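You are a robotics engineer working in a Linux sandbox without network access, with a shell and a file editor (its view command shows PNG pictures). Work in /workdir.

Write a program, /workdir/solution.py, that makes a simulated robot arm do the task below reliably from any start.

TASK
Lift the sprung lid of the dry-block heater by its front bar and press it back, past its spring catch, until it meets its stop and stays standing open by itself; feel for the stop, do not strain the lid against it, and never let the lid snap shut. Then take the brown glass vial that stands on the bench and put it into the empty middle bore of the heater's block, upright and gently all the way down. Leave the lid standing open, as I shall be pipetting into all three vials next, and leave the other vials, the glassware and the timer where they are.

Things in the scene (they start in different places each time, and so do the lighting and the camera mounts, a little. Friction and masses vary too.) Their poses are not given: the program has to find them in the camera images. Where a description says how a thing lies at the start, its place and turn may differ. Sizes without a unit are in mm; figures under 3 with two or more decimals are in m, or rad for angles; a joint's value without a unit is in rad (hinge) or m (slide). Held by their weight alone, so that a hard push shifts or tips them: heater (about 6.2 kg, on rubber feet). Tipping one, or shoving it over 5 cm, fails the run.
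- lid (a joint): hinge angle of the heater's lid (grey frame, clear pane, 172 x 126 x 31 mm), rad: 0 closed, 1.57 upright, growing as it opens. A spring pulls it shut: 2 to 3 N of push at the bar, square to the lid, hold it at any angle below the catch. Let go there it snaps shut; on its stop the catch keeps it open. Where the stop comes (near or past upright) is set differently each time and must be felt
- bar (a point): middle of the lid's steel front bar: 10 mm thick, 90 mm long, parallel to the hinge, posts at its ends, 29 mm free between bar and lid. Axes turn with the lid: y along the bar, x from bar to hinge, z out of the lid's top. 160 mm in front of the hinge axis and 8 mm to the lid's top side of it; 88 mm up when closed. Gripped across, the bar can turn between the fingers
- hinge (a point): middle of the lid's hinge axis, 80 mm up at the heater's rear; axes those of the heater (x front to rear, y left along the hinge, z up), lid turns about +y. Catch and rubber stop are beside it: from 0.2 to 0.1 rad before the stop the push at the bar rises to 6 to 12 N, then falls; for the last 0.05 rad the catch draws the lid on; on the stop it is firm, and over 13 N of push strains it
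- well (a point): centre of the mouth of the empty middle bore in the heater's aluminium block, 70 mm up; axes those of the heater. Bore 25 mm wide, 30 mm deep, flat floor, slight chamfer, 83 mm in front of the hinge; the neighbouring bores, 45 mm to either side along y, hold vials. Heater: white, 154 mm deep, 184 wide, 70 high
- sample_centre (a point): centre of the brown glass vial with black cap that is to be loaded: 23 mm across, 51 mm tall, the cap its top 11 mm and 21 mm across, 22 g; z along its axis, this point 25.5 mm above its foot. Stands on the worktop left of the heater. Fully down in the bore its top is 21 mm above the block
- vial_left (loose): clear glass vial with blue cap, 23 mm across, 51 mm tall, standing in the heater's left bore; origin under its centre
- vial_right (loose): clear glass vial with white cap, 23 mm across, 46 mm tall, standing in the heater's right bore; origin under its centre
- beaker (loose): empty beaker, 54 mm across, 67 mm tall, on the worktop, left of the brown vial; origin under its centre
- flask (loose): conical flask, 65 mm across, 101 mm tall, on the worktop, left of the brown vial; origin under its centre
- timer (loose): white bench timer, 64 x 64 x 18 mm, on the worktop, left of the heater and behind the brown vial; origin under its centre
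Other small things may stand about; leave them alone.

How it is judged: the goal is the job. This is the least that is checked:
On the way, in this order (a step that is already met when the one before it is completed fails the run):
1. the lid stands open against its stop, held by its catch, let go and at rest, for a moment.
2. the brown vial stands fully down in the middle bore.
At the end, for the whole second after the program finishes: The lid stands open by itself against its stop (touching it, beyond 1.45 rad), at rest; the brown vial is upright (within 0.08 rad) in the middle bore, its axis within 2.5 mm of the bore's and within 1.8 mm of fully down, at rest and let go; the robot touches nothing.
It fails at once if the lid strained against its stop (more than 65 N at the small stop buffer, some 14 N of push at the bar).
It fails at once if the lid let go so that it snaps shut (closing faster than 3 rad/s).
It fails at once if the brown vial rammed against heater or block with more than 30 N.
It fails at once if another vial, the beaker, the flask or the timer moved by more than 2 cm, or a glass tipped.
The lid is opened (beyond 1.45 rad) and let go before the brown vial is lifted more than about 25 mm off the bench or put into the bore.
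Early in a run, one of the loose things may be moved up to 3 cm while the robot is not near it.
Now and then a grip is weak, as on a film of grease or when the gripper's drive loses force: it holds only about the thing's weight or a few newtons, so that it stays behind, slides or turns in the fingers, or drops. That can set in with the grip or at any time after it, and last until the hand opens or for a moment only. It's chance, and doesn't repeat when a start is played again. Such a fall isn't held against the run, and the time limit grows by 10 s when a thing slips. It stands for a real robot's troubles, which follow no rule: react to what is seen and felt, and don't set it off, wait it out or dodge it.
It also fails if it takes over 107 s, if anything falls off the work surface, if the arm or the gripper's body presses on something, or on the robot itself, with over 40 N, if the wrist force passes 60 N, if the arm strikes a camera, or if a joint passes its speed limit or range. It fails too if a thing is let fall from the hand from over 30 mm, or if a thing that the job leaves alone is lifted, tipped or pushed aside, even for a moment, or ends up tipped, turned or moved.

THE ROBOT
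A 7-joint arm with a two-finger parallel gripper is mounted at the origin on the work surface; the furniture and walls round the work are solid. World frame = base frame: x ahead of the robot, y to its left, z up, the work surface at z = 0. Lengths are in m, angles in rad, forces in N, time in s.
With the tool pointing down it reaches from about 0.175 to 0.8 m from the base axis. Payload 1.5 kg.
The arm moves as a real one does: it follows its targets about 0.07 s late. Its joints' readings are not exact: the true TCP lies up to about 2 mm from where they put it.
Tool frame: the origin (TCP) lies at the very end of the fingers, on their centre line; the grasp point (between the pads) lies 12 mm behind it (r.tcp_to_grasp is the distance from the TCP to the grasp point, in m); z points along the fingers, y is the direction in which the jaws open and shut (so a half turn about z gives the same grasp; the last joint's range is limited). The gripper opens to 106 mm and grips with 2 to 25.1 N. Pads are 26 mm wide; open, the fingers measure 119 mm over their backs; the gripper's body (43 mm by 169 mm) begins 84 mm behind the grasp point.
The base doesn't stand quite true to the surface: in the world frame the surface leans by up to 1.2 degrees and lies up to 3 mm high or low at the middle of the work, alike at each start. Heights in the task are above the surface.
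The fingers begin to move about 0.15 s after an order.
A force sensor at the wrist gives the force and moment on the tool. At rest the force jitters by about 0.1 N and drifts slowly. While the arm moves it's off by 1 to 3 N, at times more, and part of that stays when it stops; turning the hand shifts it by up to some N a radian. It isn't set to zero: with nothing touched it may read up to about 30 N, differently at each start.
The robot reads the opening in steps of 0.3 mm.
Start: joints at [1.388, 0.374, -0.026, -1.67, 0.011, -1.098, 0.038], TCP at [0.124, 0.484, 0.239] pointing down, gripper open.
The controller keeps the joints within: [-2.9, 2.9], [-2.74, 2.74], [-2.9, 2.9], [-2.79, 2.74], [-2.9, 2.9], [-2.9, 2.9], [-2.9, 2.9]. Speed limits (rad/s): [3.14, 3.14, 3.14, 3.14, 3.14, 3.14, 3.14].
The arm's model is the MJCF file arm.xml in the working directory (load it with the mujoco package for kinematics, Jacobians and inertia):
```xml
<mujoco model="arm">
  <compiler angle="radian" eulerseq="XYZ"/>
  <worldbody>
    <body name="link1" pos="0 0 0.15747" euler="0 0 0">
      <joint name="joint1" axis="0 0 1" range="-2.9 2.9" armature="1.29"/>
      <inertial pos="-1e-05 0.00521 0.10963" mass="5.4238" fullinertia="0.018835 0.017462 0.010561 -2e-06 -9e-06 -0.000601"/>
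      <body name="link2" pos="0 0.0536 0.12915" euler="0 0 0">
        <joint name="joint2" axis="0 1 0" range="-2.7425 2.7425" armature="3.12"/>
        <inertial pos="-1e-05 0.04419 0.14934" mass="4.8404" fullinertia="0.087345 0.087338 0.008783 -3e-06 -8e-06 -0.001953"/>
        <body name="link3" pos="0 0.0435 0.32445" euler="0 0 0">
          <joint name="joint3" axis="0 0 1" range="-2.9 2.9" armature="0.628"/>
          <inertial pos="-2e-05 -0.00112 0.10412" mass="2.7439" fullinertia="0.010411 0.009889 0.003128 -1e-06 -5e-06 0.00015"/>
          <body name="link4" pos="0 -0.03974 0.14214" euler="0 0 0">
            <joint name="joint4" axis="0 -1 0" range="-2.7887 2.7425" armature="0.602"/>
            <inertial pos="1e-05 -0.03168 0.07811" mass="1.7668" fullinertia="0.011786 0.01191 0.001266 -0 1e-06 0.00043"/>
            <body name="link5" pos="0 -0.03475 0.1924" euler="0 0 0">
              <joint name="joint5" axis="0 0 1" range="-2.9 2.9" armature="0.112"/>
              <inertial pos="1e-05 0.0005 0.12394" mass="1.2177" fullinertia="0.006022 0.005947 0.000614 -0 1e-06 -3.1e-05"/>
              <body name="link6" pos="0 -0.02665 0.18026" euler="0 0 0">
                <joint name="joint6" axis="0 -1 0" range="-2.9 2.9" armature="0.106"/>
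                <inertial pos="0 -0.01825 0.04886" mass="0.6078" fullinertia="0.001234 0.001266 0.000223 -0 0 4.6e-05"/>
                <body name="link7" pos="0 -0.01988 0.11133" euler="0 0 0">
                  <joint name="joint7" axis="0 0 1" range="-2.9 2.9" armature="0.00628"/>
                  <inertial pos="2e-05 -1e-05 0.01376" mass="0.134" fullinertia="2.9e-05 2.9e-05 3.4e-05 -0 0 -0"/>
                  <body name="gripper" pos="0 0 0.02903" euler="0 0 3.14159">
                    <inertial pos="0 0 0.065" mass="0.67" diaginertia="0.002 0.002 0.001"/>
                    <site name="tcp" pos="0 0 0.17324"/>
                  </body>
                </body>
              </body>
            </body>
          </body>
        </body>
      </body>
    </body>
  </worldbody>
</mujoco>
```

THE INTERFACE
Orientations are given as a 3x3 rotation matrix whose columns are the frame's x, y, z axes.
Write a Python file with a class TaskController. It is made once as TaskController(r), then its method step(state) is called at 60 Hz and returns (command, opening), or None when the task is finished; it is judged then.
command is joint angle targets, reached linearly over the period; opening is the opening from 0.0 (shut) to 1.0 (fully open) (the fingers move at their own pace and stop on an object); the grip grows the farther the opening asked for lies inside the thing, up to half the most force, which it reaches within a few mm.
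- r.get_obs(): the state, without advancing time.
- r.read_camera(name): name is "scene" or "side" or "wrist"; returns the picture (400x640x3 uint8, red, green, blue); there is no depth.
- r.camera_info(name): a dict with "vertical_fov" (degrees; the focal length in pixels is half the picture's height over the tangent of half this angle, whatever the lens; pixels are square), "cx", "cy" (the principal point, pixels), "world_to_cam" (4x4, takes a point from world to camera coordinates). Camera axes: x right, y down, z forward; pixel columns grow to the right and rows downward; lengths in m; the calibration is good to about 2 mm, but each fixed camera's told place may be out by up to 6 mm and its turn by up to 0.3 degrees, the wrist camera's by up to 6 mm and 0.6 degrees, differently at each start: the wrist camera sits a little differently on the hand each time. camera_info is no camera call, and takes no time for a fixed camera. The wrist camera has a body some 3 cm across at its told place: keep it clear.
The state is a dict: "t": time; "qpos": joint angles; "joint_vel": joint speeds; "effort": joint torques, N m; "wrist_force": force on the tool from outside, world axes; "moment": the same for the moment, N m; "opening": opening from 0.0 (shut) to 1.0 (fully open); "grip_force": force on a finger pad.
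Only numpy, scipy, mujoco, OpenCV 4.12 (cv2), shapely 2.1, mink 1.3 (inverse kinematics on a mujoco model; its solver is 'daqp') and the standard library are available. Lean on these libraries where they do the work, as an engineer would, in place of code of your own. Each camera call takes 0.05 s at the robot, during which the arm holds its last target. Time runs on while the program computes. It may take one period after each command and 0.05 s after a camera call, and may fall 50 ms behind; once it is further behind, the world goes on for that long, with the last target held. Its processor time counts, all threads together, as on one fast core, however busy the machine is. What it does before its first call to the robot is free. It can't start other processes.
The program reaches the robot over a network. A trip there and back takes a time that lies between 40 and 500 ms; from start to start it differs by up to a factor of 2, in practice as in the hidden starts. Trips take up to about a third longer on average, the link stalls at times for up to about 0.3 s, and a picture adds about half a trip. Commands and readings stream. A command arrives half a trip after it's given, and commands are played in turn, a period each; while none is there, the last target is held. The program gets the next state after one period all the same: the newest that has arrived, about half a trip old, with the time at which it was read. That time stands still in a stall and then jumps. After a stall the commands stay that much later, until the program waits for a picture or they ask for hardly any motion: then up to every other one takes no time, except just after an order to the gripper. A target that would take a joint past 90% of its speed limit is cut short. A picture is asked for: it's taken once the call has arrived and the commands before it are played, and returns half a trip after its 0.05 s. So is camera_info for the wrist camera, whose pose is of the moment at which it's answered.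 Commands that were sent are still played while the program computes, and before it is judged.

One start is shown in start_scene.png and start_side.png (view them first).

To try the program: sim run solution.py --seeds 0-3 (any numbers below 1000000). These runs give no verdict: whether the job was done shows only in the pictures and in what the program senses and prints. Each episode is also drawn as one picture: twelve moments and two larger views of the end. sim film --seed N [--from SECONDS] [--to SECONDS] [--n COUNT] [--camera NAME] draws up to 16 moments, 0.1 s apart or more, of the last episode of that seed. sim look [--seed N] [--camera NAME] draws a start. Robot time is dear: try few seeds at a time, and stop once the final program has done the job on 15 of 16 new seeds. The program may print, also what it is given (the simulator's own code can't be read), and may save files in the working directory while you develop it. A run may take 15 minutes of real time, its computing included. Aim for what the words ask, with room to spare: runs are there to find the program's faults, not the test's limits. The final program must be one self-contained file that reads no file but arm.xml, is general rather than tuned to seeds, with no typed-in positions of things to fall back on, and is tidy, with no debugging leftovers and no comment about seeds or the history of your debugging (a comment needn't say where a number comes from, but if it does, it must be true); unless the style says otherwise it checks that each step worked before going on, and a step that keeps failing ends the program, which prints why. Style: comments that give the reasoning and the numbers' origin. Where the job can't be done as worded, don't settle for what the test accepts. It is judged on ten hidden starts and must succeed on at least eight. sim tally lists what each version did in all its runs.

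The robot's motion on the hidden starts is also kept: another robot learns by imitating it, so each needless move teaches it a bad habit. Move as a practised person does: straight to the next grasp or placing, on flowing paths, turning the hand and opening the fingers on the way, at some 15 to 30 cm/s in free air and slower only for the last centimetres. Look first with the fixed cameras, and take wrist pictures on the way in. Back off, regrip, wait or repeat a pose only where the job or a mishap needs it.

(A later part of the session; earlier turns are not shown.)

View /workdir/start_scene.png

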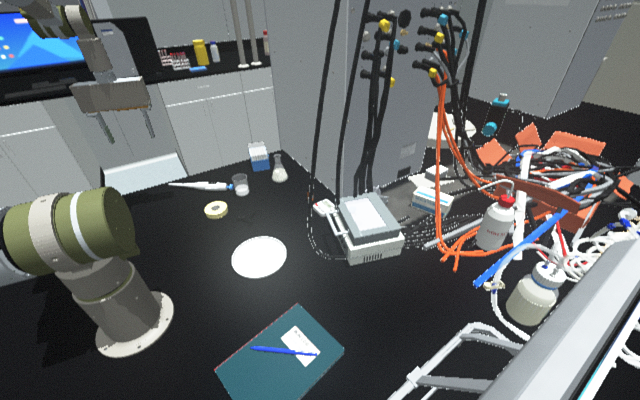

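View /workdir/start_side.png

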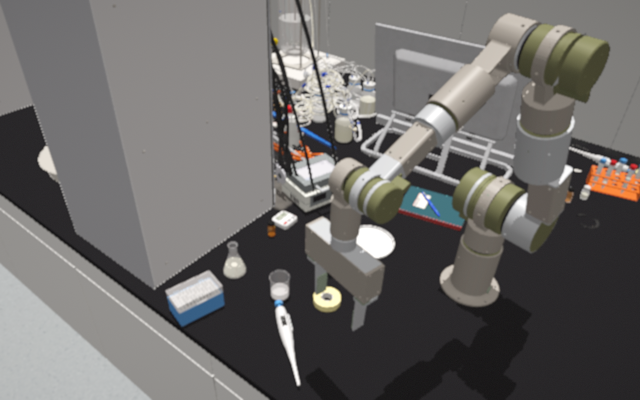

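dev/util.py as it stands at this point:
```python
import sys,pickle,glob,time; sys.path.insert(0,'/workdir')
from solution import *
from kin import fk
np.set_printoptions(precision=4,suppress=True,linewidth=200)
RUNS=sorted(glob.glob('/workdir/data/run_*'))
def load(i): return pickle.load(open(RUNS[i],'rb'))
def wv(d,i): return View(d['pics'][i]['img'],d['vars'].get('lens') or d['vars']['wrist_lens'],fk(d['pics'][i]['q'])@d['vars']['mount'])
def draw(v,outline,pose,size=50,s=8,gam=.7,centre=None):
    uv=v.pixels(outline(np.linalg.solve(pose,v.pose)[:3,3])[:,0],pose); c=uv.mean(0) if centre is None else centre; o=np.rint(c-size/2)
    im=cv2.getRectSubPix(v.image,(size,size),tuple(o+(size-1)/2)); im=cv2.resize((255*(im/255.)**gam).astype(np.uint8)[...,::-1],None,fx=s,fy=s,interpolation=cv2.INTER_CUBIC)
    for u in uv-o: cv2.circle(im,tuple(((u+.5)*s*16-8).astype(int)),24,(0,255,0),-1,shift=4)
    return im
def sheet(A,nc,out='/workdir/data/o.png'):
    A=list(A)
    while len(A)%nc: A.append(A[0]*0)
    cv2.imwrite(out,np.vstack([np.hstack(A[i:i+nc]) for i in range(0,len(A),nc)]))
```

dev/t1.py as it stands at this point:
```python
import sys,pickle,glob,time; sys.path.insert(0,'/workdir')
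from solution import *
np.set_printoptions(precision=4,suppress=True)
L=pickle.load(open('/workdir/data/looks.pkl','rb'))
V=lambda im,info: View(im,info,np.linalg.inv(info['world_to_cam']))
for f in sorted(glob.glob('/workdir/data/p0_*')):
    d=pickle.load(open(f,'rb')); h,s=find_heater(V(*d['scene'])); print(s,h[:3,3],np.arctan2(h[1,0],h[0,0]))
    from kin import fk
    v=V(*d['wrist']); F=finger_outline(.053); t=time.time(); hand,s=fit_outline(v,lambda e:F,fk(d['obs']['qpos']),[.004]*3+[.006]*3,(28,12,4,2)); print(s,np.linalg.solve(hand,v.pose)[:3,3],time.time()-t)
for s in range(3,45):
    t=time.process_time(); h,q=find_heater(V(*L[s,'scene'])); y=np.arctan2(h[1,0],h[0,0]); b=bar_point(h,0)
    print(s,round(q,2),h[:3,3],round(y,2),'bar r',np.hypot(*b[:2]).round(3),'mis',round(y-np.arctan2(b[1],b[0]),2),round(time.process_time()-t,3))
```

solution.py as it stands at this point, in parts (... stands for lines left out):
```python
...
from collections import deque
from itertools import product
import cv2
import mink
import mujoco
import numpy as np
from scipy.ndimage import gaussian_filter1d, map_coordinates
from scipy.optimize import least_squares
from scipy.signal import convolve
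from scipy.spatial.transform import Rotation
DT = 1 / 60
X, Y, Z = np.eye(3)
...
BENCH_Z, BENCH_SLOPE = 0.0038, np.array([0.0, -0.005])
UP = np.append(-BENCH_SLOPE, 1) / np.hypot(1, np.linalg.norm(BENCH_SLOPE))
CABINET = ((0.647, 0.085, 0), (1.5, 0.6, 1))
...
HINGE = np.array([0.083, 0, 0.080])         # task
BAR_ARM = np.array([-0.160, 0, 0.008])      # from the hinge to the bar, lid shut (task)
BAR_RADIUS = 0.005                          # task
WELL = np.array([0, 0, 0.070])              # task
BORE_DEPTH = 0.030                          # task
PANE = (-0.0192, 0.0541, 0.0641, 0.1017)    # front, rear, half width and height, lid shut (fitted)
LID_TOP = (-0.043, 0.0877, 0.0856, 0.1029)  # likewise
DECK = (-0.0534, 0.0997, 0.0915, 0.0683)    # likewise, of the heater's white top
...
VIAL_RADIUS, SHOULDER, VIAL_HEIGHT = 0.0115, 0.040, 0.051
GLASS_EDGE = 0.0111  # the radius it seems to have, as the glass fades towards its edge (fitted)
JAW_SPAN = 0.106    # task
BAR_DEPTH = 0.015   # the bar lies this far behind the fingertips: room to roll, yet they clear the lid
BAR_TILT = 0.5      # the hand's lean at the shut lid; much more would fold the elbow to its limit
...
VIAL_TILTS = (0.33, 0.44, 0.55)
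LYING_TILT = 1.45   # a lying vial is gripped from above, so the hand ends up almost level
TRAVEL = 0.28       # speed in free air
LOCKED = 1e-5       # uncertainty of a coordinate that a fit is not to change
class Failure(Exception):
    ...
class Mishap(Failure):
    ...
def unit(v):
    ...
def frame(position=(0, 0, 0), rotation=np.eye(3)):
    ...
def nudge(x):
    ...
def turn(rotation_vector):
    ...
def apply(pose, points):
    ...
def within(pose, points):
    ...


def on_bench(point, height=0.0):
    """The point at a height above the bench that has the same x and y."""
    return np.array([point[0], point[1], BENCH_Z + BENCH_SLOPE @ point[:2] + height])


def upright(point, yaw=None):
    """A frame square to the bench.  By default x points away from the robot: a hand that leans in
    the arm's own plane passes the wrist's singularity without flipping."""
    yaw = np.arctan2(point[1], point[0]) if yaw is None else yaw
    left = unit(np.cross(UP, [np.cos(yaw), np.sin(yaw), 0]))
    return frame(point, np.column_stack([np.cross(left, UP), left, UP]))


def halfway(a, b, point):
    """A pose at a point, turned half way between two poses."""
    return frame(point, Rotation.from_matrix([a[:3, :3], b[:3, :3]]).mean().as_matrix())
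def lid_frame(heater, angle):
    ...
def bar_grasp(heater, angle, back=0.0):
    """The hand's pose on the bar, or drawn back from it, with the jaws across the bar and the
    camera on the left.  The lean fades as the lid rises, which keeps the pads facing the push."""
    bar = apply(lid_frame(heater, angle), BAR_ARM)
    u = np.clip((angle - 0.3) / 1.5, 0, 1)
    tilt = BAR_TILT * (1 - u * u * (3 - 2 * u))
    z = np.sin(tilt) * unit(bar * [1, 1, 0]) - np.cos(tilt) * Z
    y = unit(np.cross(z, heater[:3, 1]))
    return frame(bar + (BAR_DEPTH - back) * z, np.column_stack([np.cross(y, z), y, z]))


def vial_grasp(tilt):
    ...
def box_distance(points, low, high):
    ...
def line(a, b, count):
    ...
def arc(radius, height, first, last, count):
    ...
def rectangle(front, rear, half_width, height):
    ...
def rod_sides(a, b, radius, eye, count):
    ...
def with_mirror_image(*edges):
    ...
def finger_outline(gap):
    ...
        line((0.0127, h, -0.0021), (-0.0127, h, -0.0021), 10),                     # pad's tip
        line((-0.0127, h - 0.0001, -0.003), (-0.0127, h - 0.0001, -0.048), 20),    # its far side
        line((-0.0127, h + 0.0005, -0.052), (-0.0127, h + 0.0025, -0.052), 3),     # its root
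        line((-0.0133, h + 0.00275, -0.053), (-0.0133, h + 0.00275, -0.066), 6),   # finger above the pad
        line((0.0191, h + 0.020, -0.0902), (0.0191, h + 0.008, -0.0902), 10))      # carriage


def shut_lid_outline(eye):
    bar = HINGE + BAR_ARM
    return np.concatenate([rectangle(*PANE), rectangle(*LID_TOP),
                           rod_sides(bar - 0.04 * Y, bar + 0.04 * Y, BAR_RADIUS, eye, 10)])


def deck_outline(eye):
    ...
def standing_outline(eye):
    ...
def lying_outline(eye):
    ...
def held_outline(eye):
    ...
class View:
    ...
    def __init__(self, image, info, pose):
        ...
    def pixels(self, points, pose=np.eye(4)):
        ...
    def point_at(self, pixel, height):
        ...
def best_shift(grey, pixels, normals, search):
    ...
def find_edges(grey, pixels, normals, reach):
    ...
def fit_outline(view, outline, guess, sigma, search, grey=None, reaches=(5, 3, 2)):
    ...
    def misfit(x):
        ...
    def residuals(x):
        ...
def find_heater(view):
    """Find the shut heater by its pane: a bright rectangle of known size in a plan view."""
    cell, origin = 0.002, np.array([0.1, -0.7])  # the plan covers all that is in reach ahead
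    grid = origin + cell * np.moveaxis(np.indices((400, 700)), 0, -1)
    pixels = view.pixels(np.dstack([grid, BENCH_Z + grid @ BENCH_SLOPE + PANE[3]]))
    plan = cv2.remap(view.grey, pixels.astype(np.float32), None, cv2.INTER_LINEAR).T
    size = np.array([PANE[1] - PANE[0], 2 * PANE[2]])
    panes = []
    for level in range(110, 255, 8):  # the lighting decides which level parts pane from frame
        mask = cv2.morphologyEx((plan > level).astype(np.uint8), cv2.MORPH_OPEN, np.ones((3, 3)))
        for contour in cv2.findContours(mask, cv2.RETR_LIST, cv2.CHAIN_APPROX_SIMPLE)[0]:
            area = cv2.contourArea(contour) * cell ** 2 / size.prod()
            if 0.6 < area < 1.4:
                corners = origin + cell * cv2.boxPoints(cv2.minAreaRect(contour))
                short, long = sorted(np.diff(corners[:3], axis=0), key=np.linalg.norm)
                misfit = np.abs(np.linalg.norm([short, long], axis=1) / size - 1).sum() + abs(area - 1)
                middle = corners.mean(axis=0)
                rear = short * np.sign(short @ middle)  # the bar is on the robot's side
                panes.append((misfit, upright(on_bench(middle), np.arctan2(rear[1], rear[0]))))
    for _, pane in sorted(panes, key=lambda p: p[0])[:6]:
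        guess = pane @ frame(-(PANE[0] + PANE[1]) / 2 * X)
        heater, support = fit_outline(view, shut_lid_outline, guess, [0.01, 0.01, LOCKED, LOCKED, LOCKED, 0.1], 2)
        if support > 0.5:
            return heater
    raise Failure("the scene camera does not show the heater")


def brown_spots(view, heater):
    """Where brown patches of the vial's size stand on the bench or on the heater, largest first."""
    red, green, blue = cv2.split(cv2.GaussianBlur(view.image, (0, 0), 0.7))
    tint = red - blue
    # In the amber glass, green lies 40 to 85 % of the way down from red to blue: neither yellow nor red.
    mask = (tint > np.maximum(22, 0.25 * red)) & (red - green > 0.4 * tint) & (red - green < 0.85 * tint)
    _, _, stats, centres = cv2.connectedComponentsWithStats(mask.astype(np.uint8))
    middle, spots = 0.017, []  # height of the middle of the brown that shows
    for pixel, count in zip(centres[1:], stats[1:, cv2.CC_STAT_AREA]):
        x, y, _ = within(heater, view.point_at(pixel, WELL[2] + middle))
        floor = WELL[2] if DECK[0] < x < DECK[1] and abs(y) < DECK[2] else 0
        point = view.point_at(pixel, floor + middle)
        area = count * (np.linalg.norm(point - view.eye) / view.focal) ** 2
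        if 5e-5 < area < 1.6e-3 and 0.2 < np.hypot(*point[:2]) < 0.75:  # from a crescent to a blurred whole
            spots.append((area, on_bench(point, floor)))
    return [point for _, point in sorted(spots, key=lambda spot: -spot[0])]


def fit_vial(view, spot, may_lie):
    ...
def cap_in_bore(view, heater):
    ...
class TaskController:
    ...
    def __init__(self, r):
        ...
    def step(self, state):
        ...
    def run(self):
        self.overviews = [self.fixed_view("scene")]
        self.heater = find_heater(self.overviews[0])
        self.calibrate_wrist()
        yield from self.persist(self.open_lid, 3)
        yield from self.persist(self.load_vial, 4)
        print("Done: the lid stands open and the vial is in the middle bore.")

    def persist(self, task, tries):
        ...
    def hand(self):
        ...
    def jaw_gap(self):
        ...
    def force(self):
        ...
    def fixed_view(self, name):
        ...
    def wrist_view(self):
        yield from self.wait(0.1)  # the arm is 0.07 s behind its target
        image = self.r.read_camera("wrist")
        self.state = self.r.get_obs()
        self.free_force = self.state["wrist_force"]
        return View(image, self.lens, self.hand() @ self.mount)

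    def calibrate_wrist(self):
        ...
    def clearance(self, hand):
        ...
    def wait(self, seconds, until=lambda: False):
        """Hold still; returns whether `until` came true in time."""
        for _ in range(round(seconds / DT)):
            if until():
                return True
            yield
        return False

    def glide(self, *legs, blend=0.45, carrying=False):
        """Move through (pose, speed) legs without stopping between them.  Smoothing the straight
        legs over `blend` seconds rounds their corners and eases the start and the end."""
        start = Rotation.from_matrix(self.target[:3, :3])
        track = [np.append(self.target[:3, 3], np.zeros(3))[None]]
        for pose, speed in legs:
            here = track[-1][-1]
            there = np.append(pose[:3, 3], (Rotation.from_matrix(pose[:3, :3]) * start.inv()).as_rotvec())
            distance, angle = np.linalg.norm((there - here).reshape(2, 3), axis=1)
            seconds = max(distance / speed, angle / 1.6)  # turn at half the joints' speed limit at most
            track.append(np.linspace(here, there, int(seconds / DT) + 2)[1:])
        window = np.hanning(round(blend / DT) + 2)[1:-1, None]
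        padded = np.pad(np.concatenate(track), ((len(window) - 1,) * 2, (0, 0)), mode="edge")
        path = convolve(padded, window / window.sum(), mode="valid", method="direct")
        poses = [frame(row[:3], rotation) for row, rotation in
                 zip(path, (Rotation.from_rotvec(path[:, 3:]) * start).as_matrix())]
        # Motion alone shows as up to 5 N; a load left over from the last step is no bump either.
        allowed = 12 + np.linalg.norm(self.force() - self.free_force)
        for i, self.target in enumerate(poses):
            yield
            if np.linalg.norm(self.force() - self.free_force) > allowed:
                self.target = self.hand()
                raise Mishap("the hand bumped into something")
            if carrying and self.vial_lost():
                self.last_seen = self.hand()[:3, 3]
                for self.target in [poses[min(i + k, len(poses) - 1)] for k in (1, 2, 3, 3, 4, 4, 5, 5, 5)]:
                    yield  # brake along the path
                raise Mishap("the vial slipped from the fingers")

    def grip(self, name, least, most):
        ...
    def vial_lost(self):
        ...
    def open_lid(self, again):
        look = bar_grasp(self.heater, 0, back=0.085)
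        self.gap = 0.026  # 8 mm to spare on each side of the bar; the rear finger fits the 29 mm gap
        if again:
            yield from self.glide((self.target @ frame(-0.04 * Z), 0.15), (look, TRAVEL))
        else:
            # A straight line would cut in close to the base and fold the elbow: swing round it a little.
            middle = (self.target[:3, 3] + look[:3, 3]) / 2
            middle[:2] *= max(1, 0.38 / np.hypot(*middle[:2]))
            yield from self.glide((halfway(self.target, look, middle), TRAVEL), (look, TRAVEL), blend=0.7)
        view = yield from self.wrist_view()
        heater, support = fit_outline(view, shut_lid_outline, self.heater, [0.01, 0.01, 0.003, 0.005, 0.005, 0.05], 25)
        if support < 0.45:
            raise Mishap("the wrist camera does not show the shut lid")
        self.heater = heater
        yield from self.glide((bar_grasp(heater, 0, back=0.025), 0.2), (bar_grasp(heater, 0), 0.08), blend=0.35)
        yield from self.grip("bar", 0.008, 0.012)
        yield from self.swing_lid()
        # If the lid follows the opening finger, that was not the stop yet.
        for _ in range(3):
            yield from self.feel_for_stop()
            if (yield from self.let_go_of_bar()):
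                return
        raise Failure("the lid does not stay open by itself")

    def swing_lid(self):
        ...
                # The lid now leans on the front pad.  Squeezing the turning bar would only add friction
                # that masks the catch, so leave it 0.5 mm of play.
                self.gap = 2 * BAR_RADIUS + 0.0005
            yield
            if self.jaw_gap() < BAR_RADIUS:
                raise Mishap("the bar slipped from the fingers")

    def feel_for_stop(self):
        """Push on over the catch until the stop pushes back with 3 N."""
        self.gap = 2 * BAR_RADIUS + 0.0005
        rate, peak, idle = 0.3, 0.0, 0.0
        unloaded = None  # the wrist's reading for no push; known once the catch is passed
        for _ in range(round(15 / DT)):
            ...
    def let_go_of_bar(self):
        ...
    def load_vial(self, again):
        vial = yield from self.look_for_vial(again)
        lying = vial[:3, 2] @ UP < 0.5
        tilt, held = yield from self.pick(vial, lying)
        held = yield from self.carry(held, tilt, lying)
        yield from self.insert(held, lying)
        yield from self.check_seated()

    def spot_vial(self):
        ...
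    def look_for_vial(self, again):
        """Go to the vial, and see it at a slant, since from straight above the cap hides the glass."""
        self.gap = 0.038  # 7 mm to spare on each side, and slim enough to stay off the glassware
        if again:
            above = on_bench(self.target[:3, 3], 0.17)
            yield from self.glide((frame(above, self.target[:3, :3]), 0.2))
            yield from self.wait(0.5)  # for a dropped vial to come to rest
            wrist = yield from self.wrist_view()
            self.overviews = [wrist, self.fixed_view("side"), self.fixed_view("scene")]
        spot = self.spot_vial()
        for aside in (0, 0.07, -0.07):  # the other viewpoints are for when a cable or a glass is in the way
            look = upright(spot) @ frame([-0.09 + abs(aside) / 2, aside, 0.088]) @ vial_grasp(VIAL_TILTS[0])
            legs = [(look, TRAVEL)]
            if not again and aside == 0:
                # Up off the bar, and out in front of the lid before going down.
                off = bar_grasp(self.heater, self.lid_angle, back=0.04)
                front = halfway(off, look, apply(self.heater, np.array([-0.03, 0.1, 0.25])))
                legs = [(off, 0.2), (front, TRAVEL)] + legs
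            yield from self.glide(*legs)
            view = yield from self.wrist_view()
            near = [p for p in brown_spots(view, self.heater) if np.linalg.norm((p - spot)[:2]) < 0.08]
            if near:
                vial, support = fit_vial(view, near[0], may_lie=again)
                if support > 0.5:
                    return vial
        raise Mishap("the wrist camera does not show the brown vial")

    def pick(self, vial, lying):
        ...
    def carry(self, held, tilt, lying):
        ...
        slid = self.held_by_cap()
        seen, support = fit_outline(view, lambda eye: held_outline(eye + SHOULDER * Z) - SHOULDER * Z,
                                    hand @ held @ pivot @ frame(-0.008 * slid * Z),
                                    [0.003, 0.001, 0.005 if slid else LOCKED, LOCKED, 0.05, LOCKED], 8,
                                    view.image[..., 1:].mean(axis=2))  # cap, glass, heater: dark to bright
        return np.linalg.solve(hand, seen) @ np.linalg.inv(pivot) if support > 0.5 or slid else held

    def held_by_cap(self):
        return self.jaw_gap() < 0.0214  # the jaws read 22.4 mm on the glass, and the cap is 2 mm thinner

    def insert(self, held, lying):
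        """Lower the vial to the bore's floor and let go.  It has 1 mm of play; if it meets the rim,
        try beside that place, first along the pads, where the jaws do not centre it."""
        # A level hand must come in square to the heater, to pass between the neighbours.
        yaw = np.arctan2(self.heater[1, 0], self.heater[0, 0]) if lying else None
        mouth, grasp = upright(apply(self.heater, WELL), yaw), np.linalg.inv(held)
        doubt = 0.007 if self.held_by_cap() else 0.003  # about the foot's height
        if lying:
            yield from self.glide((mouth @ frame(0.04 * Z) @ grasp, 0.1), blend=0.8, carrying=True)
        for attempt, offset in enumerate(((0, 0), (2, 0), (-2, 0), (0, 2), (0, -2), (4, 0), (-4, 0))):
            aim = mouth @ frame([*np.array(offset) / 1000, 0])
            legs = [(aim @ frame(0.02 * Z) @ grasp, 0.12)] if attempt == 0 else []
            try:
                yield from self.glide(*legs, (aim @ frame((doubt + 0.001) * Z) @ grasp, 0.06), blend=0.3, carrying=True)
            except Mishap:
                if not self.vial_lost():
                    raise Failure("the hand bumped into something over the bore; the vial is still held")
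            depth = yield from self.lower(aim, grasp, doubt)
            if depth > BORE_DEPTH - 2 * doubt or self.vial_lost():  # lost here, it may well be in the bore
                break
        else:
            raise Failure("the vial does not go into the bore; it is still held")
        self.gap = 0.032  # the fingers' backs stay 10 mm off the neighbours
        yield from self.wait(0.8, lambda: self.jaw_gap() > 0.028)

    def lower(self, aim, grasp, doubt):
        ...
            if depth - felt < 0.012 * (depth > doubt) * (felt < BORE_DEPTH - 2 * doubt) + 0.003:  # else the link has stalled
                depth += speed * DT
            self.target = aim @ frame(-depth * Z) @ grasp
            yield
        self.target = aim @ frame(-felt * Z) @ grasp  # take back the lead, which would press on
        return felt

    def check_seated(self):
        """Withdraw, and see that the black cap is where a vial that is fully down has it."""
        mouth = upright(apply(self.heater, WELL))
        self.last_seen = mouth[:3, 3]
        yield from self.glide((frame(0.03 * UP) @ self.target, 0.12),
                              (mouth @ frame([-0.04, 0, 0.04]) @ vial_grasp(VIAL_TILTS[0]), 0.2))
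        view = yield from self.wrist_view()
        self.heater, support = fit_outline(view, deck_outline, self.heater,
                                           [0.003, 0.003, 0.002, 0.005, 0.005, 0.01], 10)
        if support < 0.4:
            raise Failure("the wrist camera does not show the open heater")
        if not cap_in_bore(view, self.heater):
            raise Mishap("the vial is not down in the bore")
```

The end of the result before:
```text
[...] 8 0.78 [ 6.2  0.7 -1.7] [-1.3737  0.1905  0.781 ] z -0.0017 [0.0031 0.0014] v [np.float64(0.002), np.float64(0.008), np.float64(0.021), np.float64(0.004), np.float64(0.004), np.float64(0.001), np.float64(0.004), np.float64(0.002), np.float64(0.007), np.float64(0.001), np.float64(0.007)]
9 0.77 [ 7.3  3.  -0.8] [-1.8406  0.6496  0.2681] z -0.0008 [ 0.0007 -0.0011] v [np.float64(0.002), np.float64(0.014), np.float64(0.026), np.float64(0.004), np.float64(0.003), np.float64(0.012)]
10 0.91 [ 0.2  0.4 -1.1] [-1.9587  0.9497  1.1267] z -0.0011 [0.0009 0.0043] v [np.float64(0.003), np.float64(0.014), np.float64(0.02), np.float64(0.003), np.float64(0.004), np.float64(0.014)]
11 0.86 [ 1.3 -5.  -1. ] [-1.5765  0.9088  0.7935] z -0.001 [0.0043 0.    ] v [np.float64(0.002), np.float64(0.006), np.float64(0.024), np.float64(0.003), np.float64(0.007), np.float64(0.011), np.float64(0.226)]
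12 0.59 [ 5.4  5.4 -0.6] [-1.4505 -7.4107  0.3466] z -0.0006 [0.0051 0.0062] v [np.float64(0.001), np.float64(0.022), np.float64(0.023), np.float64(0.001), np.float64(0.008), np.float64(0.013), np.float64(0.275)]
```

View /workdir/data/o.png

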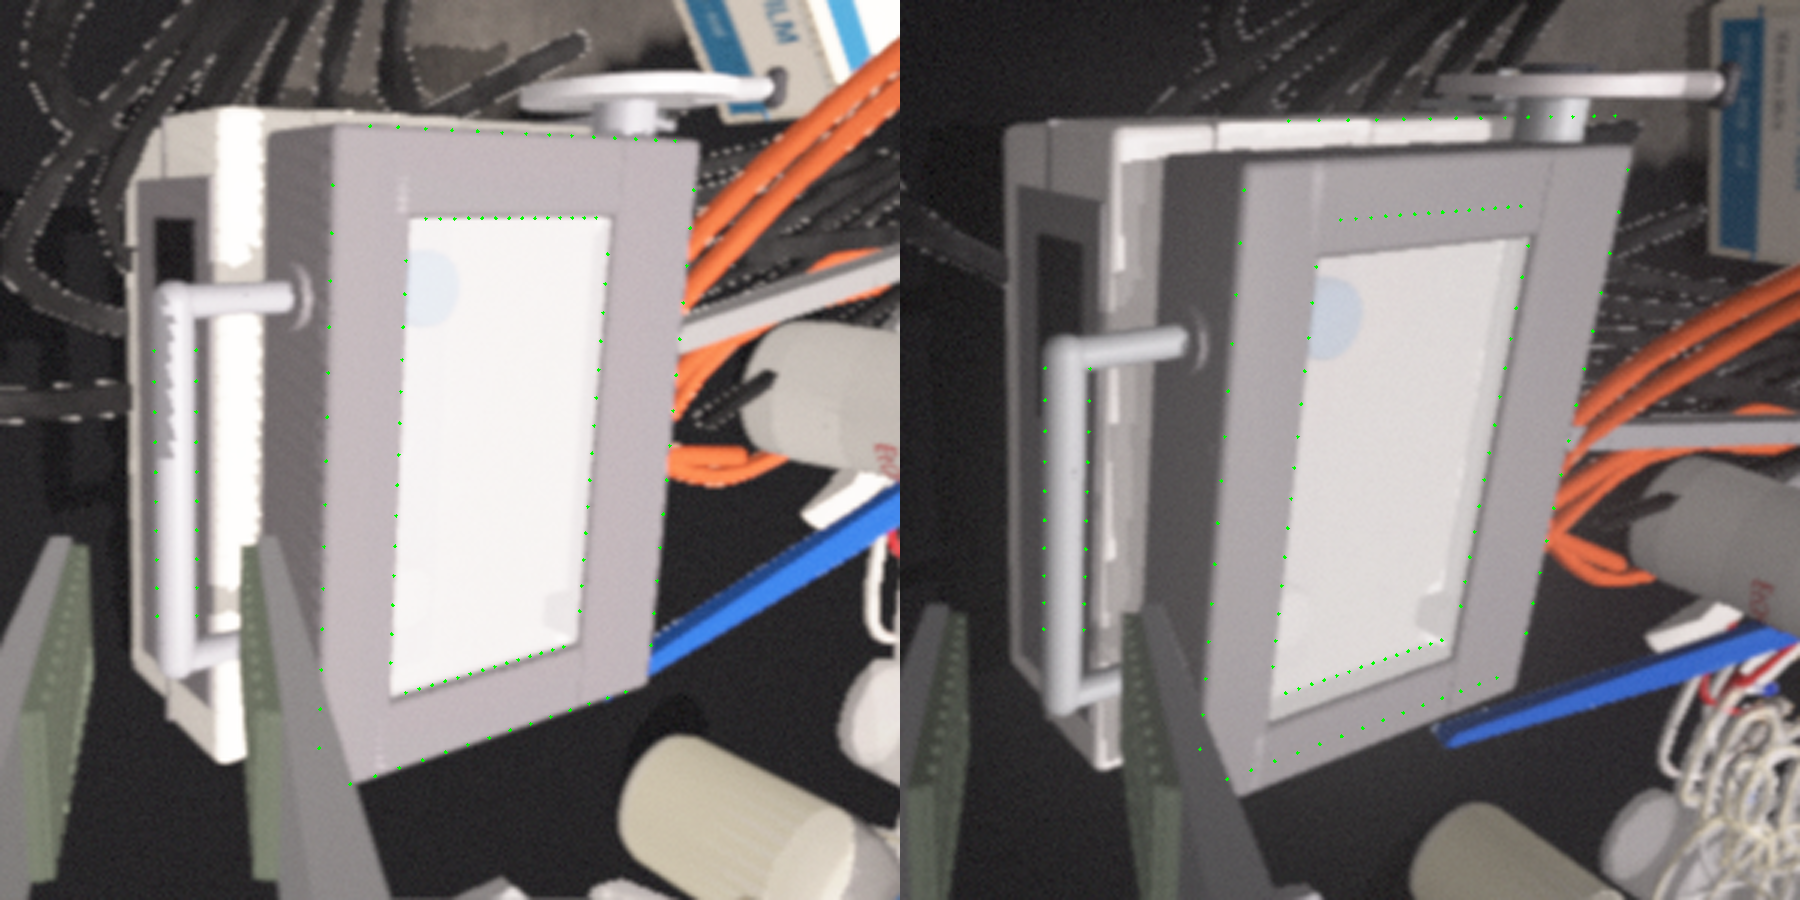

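```bash
cd /workdir; python - <<'E'
s=open('solution.py').read()
def rep(a,b):
    global s
    assert s.count(a)==1,(a,s.count(a)); s=s.replace(a,b)
rep('''def upright(point, yaw=None):
    """A frame square to the bench.  By default x points away from the robot: a hand that leans in
    the arm's own plane passes the wrist's singularity without flipping."""
    yaw = np.arctan2(point[1], point[0]) if yaw is None else yaw
''','''def upright(point, yaw=None):
    """A frame square to the bench.  By default x points away from the robot, in the arm's own plane
    (24 mm beside the base axis, from arm.xml): leaning in it, the wrist straightens without flipping."""
    if yaw is None:
        yaw = np.arctan2(point[1], point[0]) + np.arcsin(0.024 / np.hypot(*point[:2]))
''')
rep("z = np.sin(tilt) * unit(bar * [1, 1, 0]) - np.cos(tilt) * Z","z = upright(bar)[:3, :3] @ [np.sin(tilt), 0, -np.cos(tilt)]")
rep('''        heater, support = fit_outline(view, shut_lid_outline, self.heater, [0.01, 0.01, 0.003, 0.005, 0.005, 0.05], 25)
        if support < 0.45:''','''        heater, support = fit_shut_lid(view, self.heater)
        if support < 0.55:''')
rep('''def brown_spots(''','''def fit_shut_lid(view, guess):
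    """The pane goes first, as nothing resembles it; the lid's edges have look-alikes close by."""
    sigma = [0.01, 0.01, 0.003, 0.005, 0.005, 0.05]
    rough, _ = fit_outline(view, lambda eye: rectangle(*PANE), guess, sigma, 30, reaches=(10, 4))
    x, y, _ = within(guess, rough[:3, 3])
    yaw = Rotation.from_matrix(guess[:3, :3].T @ rough[:3, :3]).as_rotvec()[2]
    return fit_outline(view, shut_lid_outline, guess @ nudge([x, y, 0, 0, 0, yaw]), sigma, 3)


def brown_spots(''')
rep('''        yield from self.wait(0.1)  # the arm is 0.07 s behind its target
        image = self.r.read_camera("wrist")
        self.state = self.r.get_obs()
''','''        """A wrist picture.  Its pose comes from the joints just after, so the arm must be still."""
        for _ in range(4):
            yield from self.wait(0.1)  # the arm is 0.07 s behind its target
            image = self.r.read_camera("wrist")
            self.state = self.r.get_obs()
            if np.abs(self.state["joint_vel"]).max() < 0.06:
                break
''')
rep('''        view = yield from self.wrist_view()
        self.heater, support = fit_outline(view, deck_outline, self.heater,
                                           [0.003, 0.003, 0.002, 0.005, 0.005, 0.01], 10)
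        if support < 0.4:
            raise Failure("the wrist camera does not show the open heater; the vial is still held")
''','''        view = yield from self.look_at_deck()
''')
rep('''        view = yield from self.wrist_view()
        self.heater, support = fit_outline(view, deck_outline, self.heater,
                                           [0.003, 0.003, 0.002, 0.005, 0.005, 0.01], 10)
        if support < 0.4:
            raise Failure("the wrist camera does not show the open heater")
''','''        view = yield from self.look_at_deck()
''')
rep('''    def held_by_cap(self):''','''    def look_at_deck(self):
        """Place the heater afresh by its top, which also shows that the lid still stands open."""
        view = yield from self.wrist_view()
        self.heater, support = fit_outline(view, deck_outline, self.heater,
                                           [0.003, 0.003, 0.002, 0.005, 0.005, 0.01], 15)
        if support < 0.4:
            raise Failure("the wrist camera does not show the open heater")
        return view

    def held_by_cap(self):''')
rep('''        # A level hand must come in square to the heater, to pass between the neighbours.
        yaw = np.arctan2(self.heater[1, 0], self.heater[0, 0]) if lying else None
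        mouth, grasp = upright(apply(self.heater, WELL), yaw), np.linalg.inv(held)
        doubt = 0.007 if self.held_by_cap() else 0.003  # about the foot's height
        if lying:
            yield from self.glide((mouth @ frame(0.04 * Z) @ grasp, 0.1), blend=0.8, carrying=True)
''','''        mouth, grasp = upright(apply(self.heater, WELL)), np.linalg.inv(held)
        doubt = 0.007 if self.held_by_cap() else 0.003  # about the foot's height
        if lying:
            # Level the hand in the arm's plane, then square it to the heater to pass between the neighbours.
            level = mouth @ frame(0.04 * Z) @ vial_grasp(LYING_TILT)
            mouth = self.heater @ frame(WELL)
            yield from self.glide((level, 0.1), (mouth @ frame(0.035 * Z) @ grasp, 0.1),
                                  turn_rate=0.8, blend=0.6, carrying=True)
''')
rep("def glide(self, *legs, blend=0.45, carrying=False):","def glide(self, *legs, blend=0.45, turn_rate=1.6, carrying=False):")
rep("angle / 1.6)  # turn at half the joints' speed limit at most","angle / turn_rate)")
rep('''        legs over `blend` seconds rounds their corners and eases the start and the end."""''','''        legs over `blend` seconds rounds their corners and eases the start and the end.  The usual
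        `turn_rate` is half the joints' speed limit."""''')
rep("yield from self.check_seated()","yield from self.check_seated(lying)")
rep("def check_seated(self):","def check_seated(self, lying):")
rep('''        yield from self.glide((frame(0.03 * UP) @ self.target, 0.12),
                              (mouth @ frame([-0.04, 0, 0.04]) @ vial_grasp(VIAL_TILTS[0]), 0.2))
''','''        legs = [(frame(0.03 * UP) @ self.target, 0.12),
                (mouth @ frame([-0.04, 0, 0.04]) @ vial_grasp(VIAL_TILTS[0]), 0.2)]
        if lying:  # back the way it came
            legs.insert(1, (mouth @ frame(0.02 * Z) @ vial_grasp(LYING_TILT), 0.12))
        yield from self.glide(*legs, turn_rate=0.8)
''')
open('solution.py','w').write(s)
E
cat > dev/t10.py <<'E'
from util import *
rng=np.random.default_rng(0)
for k in range(5,len(RUNS)):
    d=load(k); F=[f for f in d['fits'] if f[0]=='shut_lid_outline']; v=wv(d,2); t=time.process_time(); p,s=fit_shut_lid(v,F[0][2]); t=time.process_time()-t
    err=[]
    for _ in range(12):
        g=F[0][2]@nudge([*rng.uniform(-.008,.008,2),0,0,0,rng.uniform(-.03,.03)]); err.append(np.linalg.norm(fit_shut_lid(v,g)[0][:3,3]-p[:3,3])*1e3)
    print(k,round(s,2),within(F[-1][2],p[:3,3])*1e3,round(max(err),1),round(t,3))
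E
cat > dev/mock.py <<'E'
"""Kinematic mock: perfect tracking and perception; checks paths, joint speeds and clearances."""
from util import *
import solution as S, os; os.chdir('/workdir')
D=load(5); MOUNT=D['vars']['mount']; Q0=D['pics'][0]['q']; f_spots=S.brown_spots; f_heater=S.find_heater
def layouts():
    L=pickle.load(open('/workdir/data/looks.pkl','rb')); V=lambda im,info: View(im,info,np.linalg.inv(info['world_to_cam'])); out=[]
    for s in range(3,45):
        H=f_heater(V(*L[s,'scene'])); sp=[p for c in('scene','side') for p in [x for x in f_spots(V(*L[s,c]),H) if within(H,x)[1]>.09][:1]]
        out.append((s,H,on_bench(np.mean(sp,0)+[.008,0,0])))
    out.append((1,upright(on_bench(np.array([.53,-.107])),.02),on_bench(np.array([.618,.186]))))
    return out
class R:
    def get_obs(s): return s.st
def run(H,vp,stop,lie=None):
    r=R(); r.st=dict(t=0,qpos=Q0.copy(),joint_vel=np.zeros(7),wrist_force=np.zeros(3),opening=1.,grip_force=0.)
    vial=upright(vp) if lie is None else upright(vp+.0115*UP,lie)@turn(np.pi/2*Y)@frame(-.02*Z)
    S.find_heater=lambda v:H; S.fit_shut_lid=lambda v,g:(H,1); S.brown_spots=lambda v,h:[vp]; S.fit_vial=lambda *a,**k:(vial,1); S.fit_outline=lambda v,o,g,*a,**k:(g,1); S.cap_in_bore=lambda *a:True
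    class V: image=np.zeros((2,2,3))
    class C(S.TaskController):
        def fixed_view(s,n): return V
        def calibrate_wrist(s): s.mount=MOUNT
        def wrist_view(s): yield from s.wait(.3); return V
    c=C(r); log=[]; st=r.st
    while True:
        out=c.step(st)
        if out is None: break
        g,names=c.job,[]
        while g is not None: names.append(g.gi_code.co_name); g=g.gi_yieldfrom
        nm='/'.join(names[3:5]); T=fk(out[0]); lid='open_lid' in names; w=max(out[1]*.106,.0095 if lid else .0224); gf=12.5 if out[1]==0 else 0; F=np.zeros(3)
        if 'feel_for_stop' in names:
            p=np.interp(c.lid_angle-stop,[-.2,-.1,-.05,0,.1],[2.5,9,0,0,15]); gf=p/2; F=-p*lid_frame(H,c.lid_angle)[:3,2]
        log.append((out[0],np.linalg.norm(T[:3,3]-c.target[:3,3]),c.clearance(T),nm,T))
        st=dict(t=len(log)/60,qpos=out[0],joint_vel=np.zeros(7),wrist_force=F,opening=w/.106,grip_force=gf); r.st=st
    Q=np.array([l[0] for l in log]); v=abs(np.diff(Q,axis=0)).max(1)*60; a=abs(np.diff(Q,2,axis=0)).max(1)*3600; e=np.array([l[1] for l in log]); cl=np.array([l[2] for l in log])
    return f'T={len(log)/60:.1f} v={v.max():.1f}({log[v.argmax()][3]}) a={a.max():.0f}({log[a.argmax()][3]}) err={e.max()*1e3:.1f} clear={cl.min()*1e3:.0f}({log[cl.argmin()][3]}) q4={Q[:,3].min():.2f} q3={abs(Q[:,2]).max():.2f} q5={abs(Q[:,4]).max():.2f} q7={abs(Q[:,6]).max():.2f}'
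if __name__=='__main__':
    import io,contextlib
    Ls=layouts()
    for i,(s,H,vp) in enumerate(Ls):
        lie=None if sys.argv[1]=='up' else i*2.4
        b=io.StringIO()
        with contextlib.redirect_stdout(b): o=run(H,vp,[1.47,2.0,1.7][i%3],lie)
        print(s,within(H,vp)[:2].round(2),'' if lie is None else round(lie%6.283,1),o,b.getvalue().strip().replace('Done: the lid stands open and the vial is in the middle bore.',''))
E
cd dev; (python t10.py > /tmp/a &  python mock.py up > /tmp/b & python mock.py lie > /tmp/c; wait); cat /tmp/a /tmp/b /tmp/c
```

```text
5 0.83 [ 0.0032 -0.003  -0.0028] 29.3 0.06
6 0.72 [ 0.0108 -0.0043 -0.0057] 25.5 0.03
7 0.86 [-0.0073  0.0058  0.0057] 22.9 0.045
8 0.78 [ 0.0064 -0.0023 -0.004 ] 22.8 0.043
9 0.77 [ 0.0078 -0.0052 -0.0059] 0.0 0.042
10 0.91 [0.0031 0.0002 0.0004] 0.0 0.038
11 0.86 [ 0.0297 -0.02   -0.0239] 22.9 0.035
12 0.23 [ 9.3971 13.6611 -1.6104] 23.5 0.043
3 [-0.06  0.27]  T=18.4 v=1.8(glide) a=7(glide) err=0.1 clear=17(insert/lower) q4=-2.46 q3=0.37 q5=0.56 q7=1.58 
4 [-0.26  0.38]  T=22.1 v=1.5(look_for_vial/glide) a=8(look_for_vial/glide) err=0.0 clear=65(grip/wait) q4=-2.39 q3=0.32 q5=0.49 q7=1.59 
5 [-0.06  0.27]  T=19.7 v=1.7(glide) a=6(look_for_vial/glide) err=0.1 clear=53(insert/lower) q4=-2.41 q3=0.35 q5=0.55 q7=1.68 
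6 [-0.21  0.39]  T=19.7 v=1.9(glide) a=9(look_for_vial/glide) err=0.1 clear=17(insert/lower) q4=-2.46 q3=0.40 q5=0.62 q7=1.65 
7 [-0.26  0.34]  T=21.9 v=2.0(look_for_vial/glide) a=19(look_for_vial/glide) err=0.1 clear=65(grip/wait) q4=-2.38 q3=0.25 q5=0.39 q7=1.60 
8 [-0.13  0.35]  T=20.1 v=1.3(look_for_vial/glide) a=8(look_for_vial/glide) err=0.1 clear=53(insert/lower) q4=-2.31 q3=0.26 q5=0.40 q7=1.66 
9 [-0.11  0.34]  T=19.1 v=1.6(glide) a=7(look_for_vial/glide) err=0.1 clear=17(insert/lower) q4=-2.38 q3=0.32 q5=0.49 q7=1.73 
10 [-0.31  0.31]  T=21.8 v=1.6(look_for_vial/glide) a=12(look_for_vial/glide) err=0.1 clear=55(look_for_vial/glide) q4=-2.32 q3=0.24 q5=0.36 q7=1.43 
11 [-0.26  0.26]  T=20.4 v=1.3(look_for_vial/glide) a=7(look_for_vial/glide) err=0.1 clear=54(insert/lower) q4=-2.40 q3=0.26 q5=0.39 q7=1.46 
12 [-0.36  0.41]  T=20.7 v=1.7(look_for_vial/glide) a=8(look_for_vial/glide) err=0.0 clear=17(insert/lower) q4=-2.45 q3=0.28 q5=0.43 q7=1.57 
13 [-0.24  0.43]  T=22.1 v=1.4(glide) a=8(look_for_vial/glide) err=0.0 clear=65(grip/wait) q4=-2.35 q3=0.29 q5=0.44 q7=1.53 
14 [-0.    0.29]  T=19.4 v=1.4(look_for_vial/glide) a=7(look_for_vial/glide) err=0.1 clear=20(carry/glide) q4=-2.34 q3=0.28 q5=0.43 q7=1.69 
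15 [-0.24  0.42]  T=19.9 v=2.1(glide) a=11(glide) err=0.1 clear=17(insert/lower) q4=-2.51 q3=0.43 q5=0.69 q7=1.47 
16 [-0.15  0.22]  T=20.5 v=1.4(look_for_vial/glide) a=9(look_for_vial/glide) err=0.1 clear=38(look_for_vial/glide) q4=-2.32 q3=0.25 q5=0.38 q7=1.45 
17 [-0.27  0.55]  T=22.0 v=1.4(glide) a=7(look_for_vial/glide) err=0.0 clear=54(insert/lower) q4=-2.37 q3=0.32 q5=0.49 q7=1.74 
18 [-0.18  0.25]  T=18.6 v=1.6(glide) a=6(glide) err=0.1 clear=18(insert/lower) q4=-2.43 q3=0.32 q5=0.48 q7=1.33 
19 [-0.2   0.25]  T=20.7 v=1.3(glide) a=7(look_for_vial/glide) err=0.1 clear=19(look_for_vial/glide) q4=-2.33 q3=0.25 q5=0.37 q7=1.31 
20 [-0.09  0.34]  T=19.8 v=1.7(glide) a=6(glide) err=0.1 clear=53(insert/lower) q4=-2.42 q3=0.35 q5=0.54 q7=1.62 
21 [-0.18  0.44]  T=20.1 v=1.7(glide) a=6(glide) err=0.1 clear=17(insert/lower) q4=-2.43 q3=0.37 q5=0.57 q7=1.62 
22 [-0.1   0.36]  T=21.6 v=1.5(look_for_vial/glide) a=9(look_for_vial/glide) err=0.1 clear=62(grip/wait) q4=-2.34 q3=0.30 q5=0.46 q7=1.82 
23 [-0.16  0.32]  T=19.7 v=1.5(glide) a=5(glide) err=0.0 clear=54(insert/lower) q4=-2.39 q3=0.30 q5=0.45 q7=1.35 
24 [-0.12  0.32]  T=19.2 v=1.4(look_for_vial/glide) a=6(look_for_vial/glide) err=0.1 clear=17(insert/lower) q4=-2.33 q3=0.29 q5=0.44 q7=1.68 
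25 [-0.27  0.48]  T=22.5 v=1.4(glide) a=8(look_for_vial/glide) err=0.0 clear=65(grip/wait) q4=-2.36 q3=0.30 q5=0.46 q7=1.63 
26 [-0.21  0.3 ]  T=20.3 v=1.6(look_for_vial/glide) a=9(look_for_vial/glide) err=0.1 clear=54(insert/lower) q4=-2.48 q3=0.26 q5=0.41 q7=1.71 
27 [0.02 0.24]  T=18.3 v=2.4(glide) a=15(glide) err=0.2 clear=17(insert/lower) q4=-2.53 q3=0.47 q5=0.78 q7=1.64 
28 [-0.2  0.6]  T=23.0 v=1.8(glide) a=6(look_for_vial/glide) err=0.1 clear=54(carry/glide) q4=-2.44 q3=0.38 q5=0.59 q7=1.58 
29 [-0.21  0.39]  T=20.9 v=1.6(look_for_vial/glide) a=8(look_for_vial/glide) err=0.1 clear=53(insert/lower) q4=-2.40 q3=0.33 q5=0.50 q7=1.68 
30 [-0.19  0.31]  T=19.3 v=1.4(look_for_vial/glide) a=7(look_for_vial/glide) err=0.1 clear=17(insert/lower) q4=-2.40 q3=0.27 q5=0.42 q7=1.65 
31 [-0.15  0.51]  T=22.3 v=1.5(glide) a=8(look_for_vial/glide) err=0.0 clear=65(grip/wait) q4=-2.37 q3=0.31 q5=0.47 q7=1.61 
32 [-0.27  0.32]  T=20.5 v=1.4(look_for_vial/glide) a=7(look_for_vial/glide) err=0.1 clear=53(insert/lower) q4=-2.38 q3=0.26 q5=0.40 q7=1.50 
33 [-0.12  0.28]  T=18.6 v=1.5(glide) a=5(glide) err=0.1 clear=17(insert/lower) q4=-2.38 q3=0.30 q5=0.45 q7=1.41 
34 [-0.17  0.43]  T=21.8 v=1.9(glide) a=9(look_for_vial/glide) err=0.1 clear=63(grip/wait) q4=-2.45 q3=0.39 q5=0.61 q7=1.76 
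35 [0.09 0.35]  T=20.5 v=1.9(glide) a=7(look_for_vial/glide) err=0.1 clear=47(insert/lower) q4=-2.43 q3=0.39 q5=0.63 q7=2.16 
36 [-0.24  0.26]  T=19.1 v=1.4(look_for_vial/glide) a=7(look_for_vial/glide) err=0.1 clear=17(insert/lower) q4=-2.44 q3=0.27 q5=0.41 q7=1.47 
37 [-0.1   0.35]  T=21.1 v=2.4(glide) a=14(glide) err=0.1 clear=62(grip/wait) q4=-2.52 q3=0.47 q5=0.77 q7=1.79 
38 [-0.09  0.32]  T=19.6 v=2.2(glide) a=12(glide) err=0.1 clear=53(insert/lower) q4=-2.53 q3=0.44 q5=0.69 q7=1.60 
39 [-0.15  0.3 ]  T=18.6 v=1.8(glide) a=7(glide) err=0.1 clear=18(insert/lower) q4=-2.47 q3=0.36 q5=0.54 q7=1.40 
40 [-0.2   0.31]  T=21.4 v=1.9(glide) a=10(look_for_vial/glide) err=0.1 clear=65(grip/wait) q4=-2.48 q3=0.40 q5=0.63 q7=1.58 
41 [0.08 0.31]  T=19.6 v=2.2(glide) a=11(glide) err=0.1 clear=28(carry/glide) q4=-2.51 q3=0.44 q5=0.70 q7=1.76 
42 [-0.03  0.56]  T=20.6 v=2.0(glide) a=8(glide) err=0.1 clear=19(insert/lower) q4=-2.47 q3=0.42 q5=0.67 q7=1.90 
43 [-0.01  0.46]  T=22.1 v=2.1(glide) a=8(glide) err=0.1 clear=58(grip/wait) q4=-2.47 q3=0.42 q5=0.69 q7=2.01 
44 [0.03 0.36]  T=20.3 v=1.5(look_for_vial/glide) a=7(look_for_vial/glide) err=0.1 clear=41(carry/glide) q4=-2.34 q3=0.31 q5=0.48 q7=1.97 
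1 [0.09 0.29]  T=18.6 v=1.8(glide) a=6(glide) err=0.1 clear=20(pick/glide) q4=-2.42 q3=0.35 q5=0.54 q7=1.75 
3 [-0.06  0.27] 0.0 T=22.5 v=2.0(check_seated/glide) a=10(pick/glide) err=0.1 clear=10(carry/glide) q4=-2.63 q3=0.37 q5=0.56 q7=1.58 
4 [-0.26  0.38] 2.4 T=27.1 v=1.8(check_seated/glide) a=9(pick/glide) err=0.1 clear=38(insert/lower) q4=-2.50 q3=0.32 q5=0.49 q7=1.74 
5 [-0.06  0.27] 4.8 T=24.3 v=2.0(carry/glide) a=11(carry/glide) err=0.1 clear=38(insert/wait) q4=-2.56 q3=0.35 q5=0.55 q7=1.68 
6 [-0.21  0.39] 0.9 T=23.8 v=2.0(check_seated/glide) a=9(pick/glide) err=0.1 clear=38(insert/lower) q4=-2.63 q3=0.40 q5=0.62 q7=1.65 
7 [-0.26  0.34] 3.3 T=98.0 v=2.4(carry/glide) a=144(insert/lower) err=333.0 clear=65(grip/wait) q4=-2.76 q3=2.87 q5=1.04 q7=2.87 Stopped: the vial does not go into the bore; it is still held.
8 [-0.13  0.35] 5.7 T=24.4 v=1.7(check_seated/glide) a=8(look_for_vial/glide) err=0.1 clear=37(pick/glide) q4=-2.42 q3=0.26 q5=0.40 q7=1.66 
9 [-0.11  0.34] 1.8 T=23.8 v=1.8(check_seated/glide) a=8(pick/glide) err=0.1 clear=38(insert/wait) q4=-2.53 q3=0.32 q5=0.49 q7=1.73 
10 [-0.31  0.31] 4.2 T=26.9 v=2.3(carry/glide) a=12(look_for_vial/glide) err=0.1 clear=38(insert/wait) q4=-2.38 q3=0.24 q5=0.36 q7=2.54 
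11 [-0.26  0.26] 0.4 T=24.4 v=1.7(check_seated/glide) a=9(pick/glide) err=0.1 clear=38(insert/wait) q4=-2.40 q3=0.26 q5=0.39 q7=1.46 
12 [-0.36  0.41] 2.8 T=25.6 v=1.7(check_seated/glide) a=10(pick/glide) err=0.1 clear=38(insert/lower) q4=-2.45 q3=0.28 q5=0.43 q7=1.84 
13 [-0.24  0.43] 5.2 T=26.5 v=1.8(check_seated/glide) a=8(look_for_vial/glide) err=0.1 clear=38(insert/lower) q4=-2.48 q3=0.29 q5=0.44 q7=1.59 
14 [-0.    0.29] 1.3 T=11.3 v=1.4(look_for_vial/glide) a=7(look_for_vial/glide) err=0.1 clear=62(look_for_vial/glide) q4=-2.34 q3=0.28 q5=0.43 q7=1.69 Stopped: there is no room for the hand where the vial is.
15 [-0.24  0.42] 3.7 T=95.7 v=2.4(carry/glide) a=144(insert/lower) err=245.4 clear=64(grip/wait) q4=-2.76 q3=2.87 q5=0.92 q7=2.87 Stopped: the vial does not go into the bore; it is still held.
16 [-0.15  0.22] 6.1 T=24.6 v=1.7(check_seated/glide) a=9(pick/glide) err=0.1 clear=7(pick/glide) q4=-2.44 q3=0.25 q5=0.38 q7=1.45 
17 [-0.27  0.55] 2.2 T=26.6 v=1.8(check_seated/glide) a=8(pick/glide) err=0.1 clear=38(insert/wait) q4=-2.48 q3=0.32 q5=0.49 q7=1.74 
18 [-0.18  0.25] 4.6 T=23.9 v=2.3(carry/glide) a=10(carry/glide) err=0.1 clear=38(insert/wait) q4=-2.61 q3=0.32 q5=0.56 q7=2.00 
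19 [-0.2   0.25] 0.7 T=25.2 v=1.8(check_seated/glide) a=10(pick/glide) err=0.1 clear=19(look_for_vial/glide) q4=-2.48 q3=0.25 q5=0.60 q7=1.31 
20 [-0.09  0.34] 3.1 T=96.2 v=2.4(carry/glide) a=144(insert/lower) err=283.2 clear=65(grip/wait) q4=-2.76 q3=2.87 q5=1.07 q7=2.87 Stopped: the vial does not go into the bore; it is still held.
21 [-0.18  0.44] 5.5 T=24.3 v=1.9(check_seated/glide) a=7(pick/glide) err=0.1 clear=38(insert/lower) q4=-2.57 q3=0.37 q5=0.57 q7=1.62 
22 [-0.1   0.36] 1.6 T=26.4 v=1.7(check_seated/glide) a=9(look_for_vial/glide) err=0.1 clear=38(insert/wait) q4=-2.45 q3=0.30 q5=0.49 q7=1.82 
23 [-0.16  0.32] 4.0 T=25.5 v=2.4(carry/glide) a=11(carry/glide) err=0.1 clear=38(insert/wait) q4=-2.57 q3=0.30 q5=0.52 q7=2.69 
24 [-0.12  0.32] 0.1 T=23.3 v=1.7(check_seated/glide) a=10(pick/glide) err=0.1 clear=8(carry/glide) q4=-2.44 q3=0.29 q5=0.44 q7=1.68 
25 [-0.27  0.48] 2.5 T=27.2 v=1.8(check_seated/glide) a=8(pick/glide) err=0.1 clear=38(insert/lower) q4=-2.48 q3=0.30 q5=0.46 q7=1.65 
26 [-0.21  0.3 ] 4.9 T=24.9 v=1.8(carry/glide) a=9(carry/glide) err=0.1 clear=38(insert/wait) q4=-2.48 q3=0.26 q5=0.41 q7=1.71 
27 [0.02 0.24] 1.1 T=22.8 v=2.4(glide) a=15(glide) err=0.2 clear=25(carry/glide) q4=-2.71 q3=0.47 q5=0.78 q7=1.64 
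28 [-0.2  0.6] 3.5 T=98.7 v=2.4(insert/lower) a=144(insert/lower) err=277.2 clear=65(grip/wait) q4=-2.76 q3=2.87 q5=0.92 q7=2.87 Stopped: the vial does not go into the bore; it is still held.
29 [-0.21  0.39] 5.9 T=25.0 v=1.8(check_seated/glide) a=8(look_for_vial/glide) err=0.1 clear=38(insert/lower) q4=-2.50 q3=0.33 q5=0.50 q7=1.68 
30 [-0.19  0.31] 2.0 T=24.1 v=1.7(check_seated/glide) a=8(pick/glide) err=0.1 clear=38(insert/lower) q4=-2.42 q3=0.27 q5=0.42 q7=1.65 
31 [-0.15  0.51] 4.4 T=27.3 v=2.0(carry/glide) a=10(carry/glide) err=0.1 clear=38(insert/lower) q4=-2.51 q3=0.31 q5=0.47 q7=2.48 
32 [-0.27  0.32] 0.5 T=24.4 v=1.7(check_seated/glide) a=9(pick/glide) err=0.1 clear=38(insert/lower) q4=-2.43 q3=0.26 q5=0.40 q7=1.50 
33 [-0.12  0.28] 2.9 T=24.7 v=1.9(check_seated/glide) a=8(pick/glide) err=0.1 clear=38(insert/wait) q4=-2.55 q3=0.30 q5=0.45 q7=2.37 
34 [-0.17  0.43] 5.3 T=26.5 v=2.0(check_seated/glide) a=9(carry/glide) err=0.1 clear=38(insert/wait) q4=-2.63 q3=0.39 q5=0.61 q7=1.76 
35 [0.09 0.35] 1.4 T=26.3 v=1.9(check_seated/glide) a=7(look_for_vial/glide) err=0.1 clear=17(carry/glide) q4=-2.59 q3=0.81 q5=1.08 q7=2.16 
36 [-0.24  0.26] 3.8 T=24.9 v=2.4(carry/glide) a=11(carry/glide) err=0.1 clear=38(insert/wait) q4=-2.48 q3=0.34 q5=0.41 q7=2.87 
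37 [-0.1   0.35] 6.2 T=25.4 v=2.4(glide) a=14(glide) err=0.1 clear=38(insert/wait) q4=-2.71 q3=0.47 q5=0.77 q7=1.79 
38 [-0.09  0.32] 2.3 T=24.6 v=2.2(glide) a=12(glide) err=0.1 clear=38(insert/lower) q4=-2.71 q3=0.44 q5=0.69 q7=1.62 
39 [-0.15  0.3 ] 4.7 T=23.6 v=2.4(carry/glide) a=11(carry/glide) err=0.1 clear=38(insert/wait) q4=-2.66 q3=0.36 q5=0.54 q7=1.94 
40 [-0.2   0.31] 0.8 T=25.4 v=2.0(check_seated/glide) a=10(look_for_vial/glide) err=0.1 clear=38(insert/lower) q4=-2.62 q3=0.40 q5=0.63 q7=1.58 
41 [0.08 0.31] 3.2 T=96.1 v=2.4(insert/lower) a=144(insert/lower) err=291.3 clear=57(pick/glide) q4=-2.76 q3=2.87 q5=1.03 q7=2.87 Stopped: the vial does not go into the bore; it is still held.
42 [-0.03  0.56] 5.6 T=25.5 v=2.0(glide) a=8(carry/glide) err=0.1 clear=38(insert/wait) q4=-2.64 q3=0.52 q5=0.70 q7=1.90 
43 [-0.01  0.46] 1.8 T=27.4 v=2.1(glide) a=8(glide) err=0.1 clear=38(insert/wait) q4=-2.64 q3=0.68 q5=0.89 q7=2.01 
44 [0.03 0.36] 4.2 T=26.1 v=2.4(carry/glide) a=13(carry/glide) err=0.1 clear=25(pick/glide) q4=-2.46 q3=0.40 q5=0.75 q7=2.28 
1 [0.09 0.29] 0.3 T=10.4 v=1.8(glide) a=6(glide) err=0.1 clear=60(look_for_vial/glide) q4=-2.42 q3=0.35 q5=0.54 q7=1.75 Stopped: there is no room for the hand where the vial is.
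```

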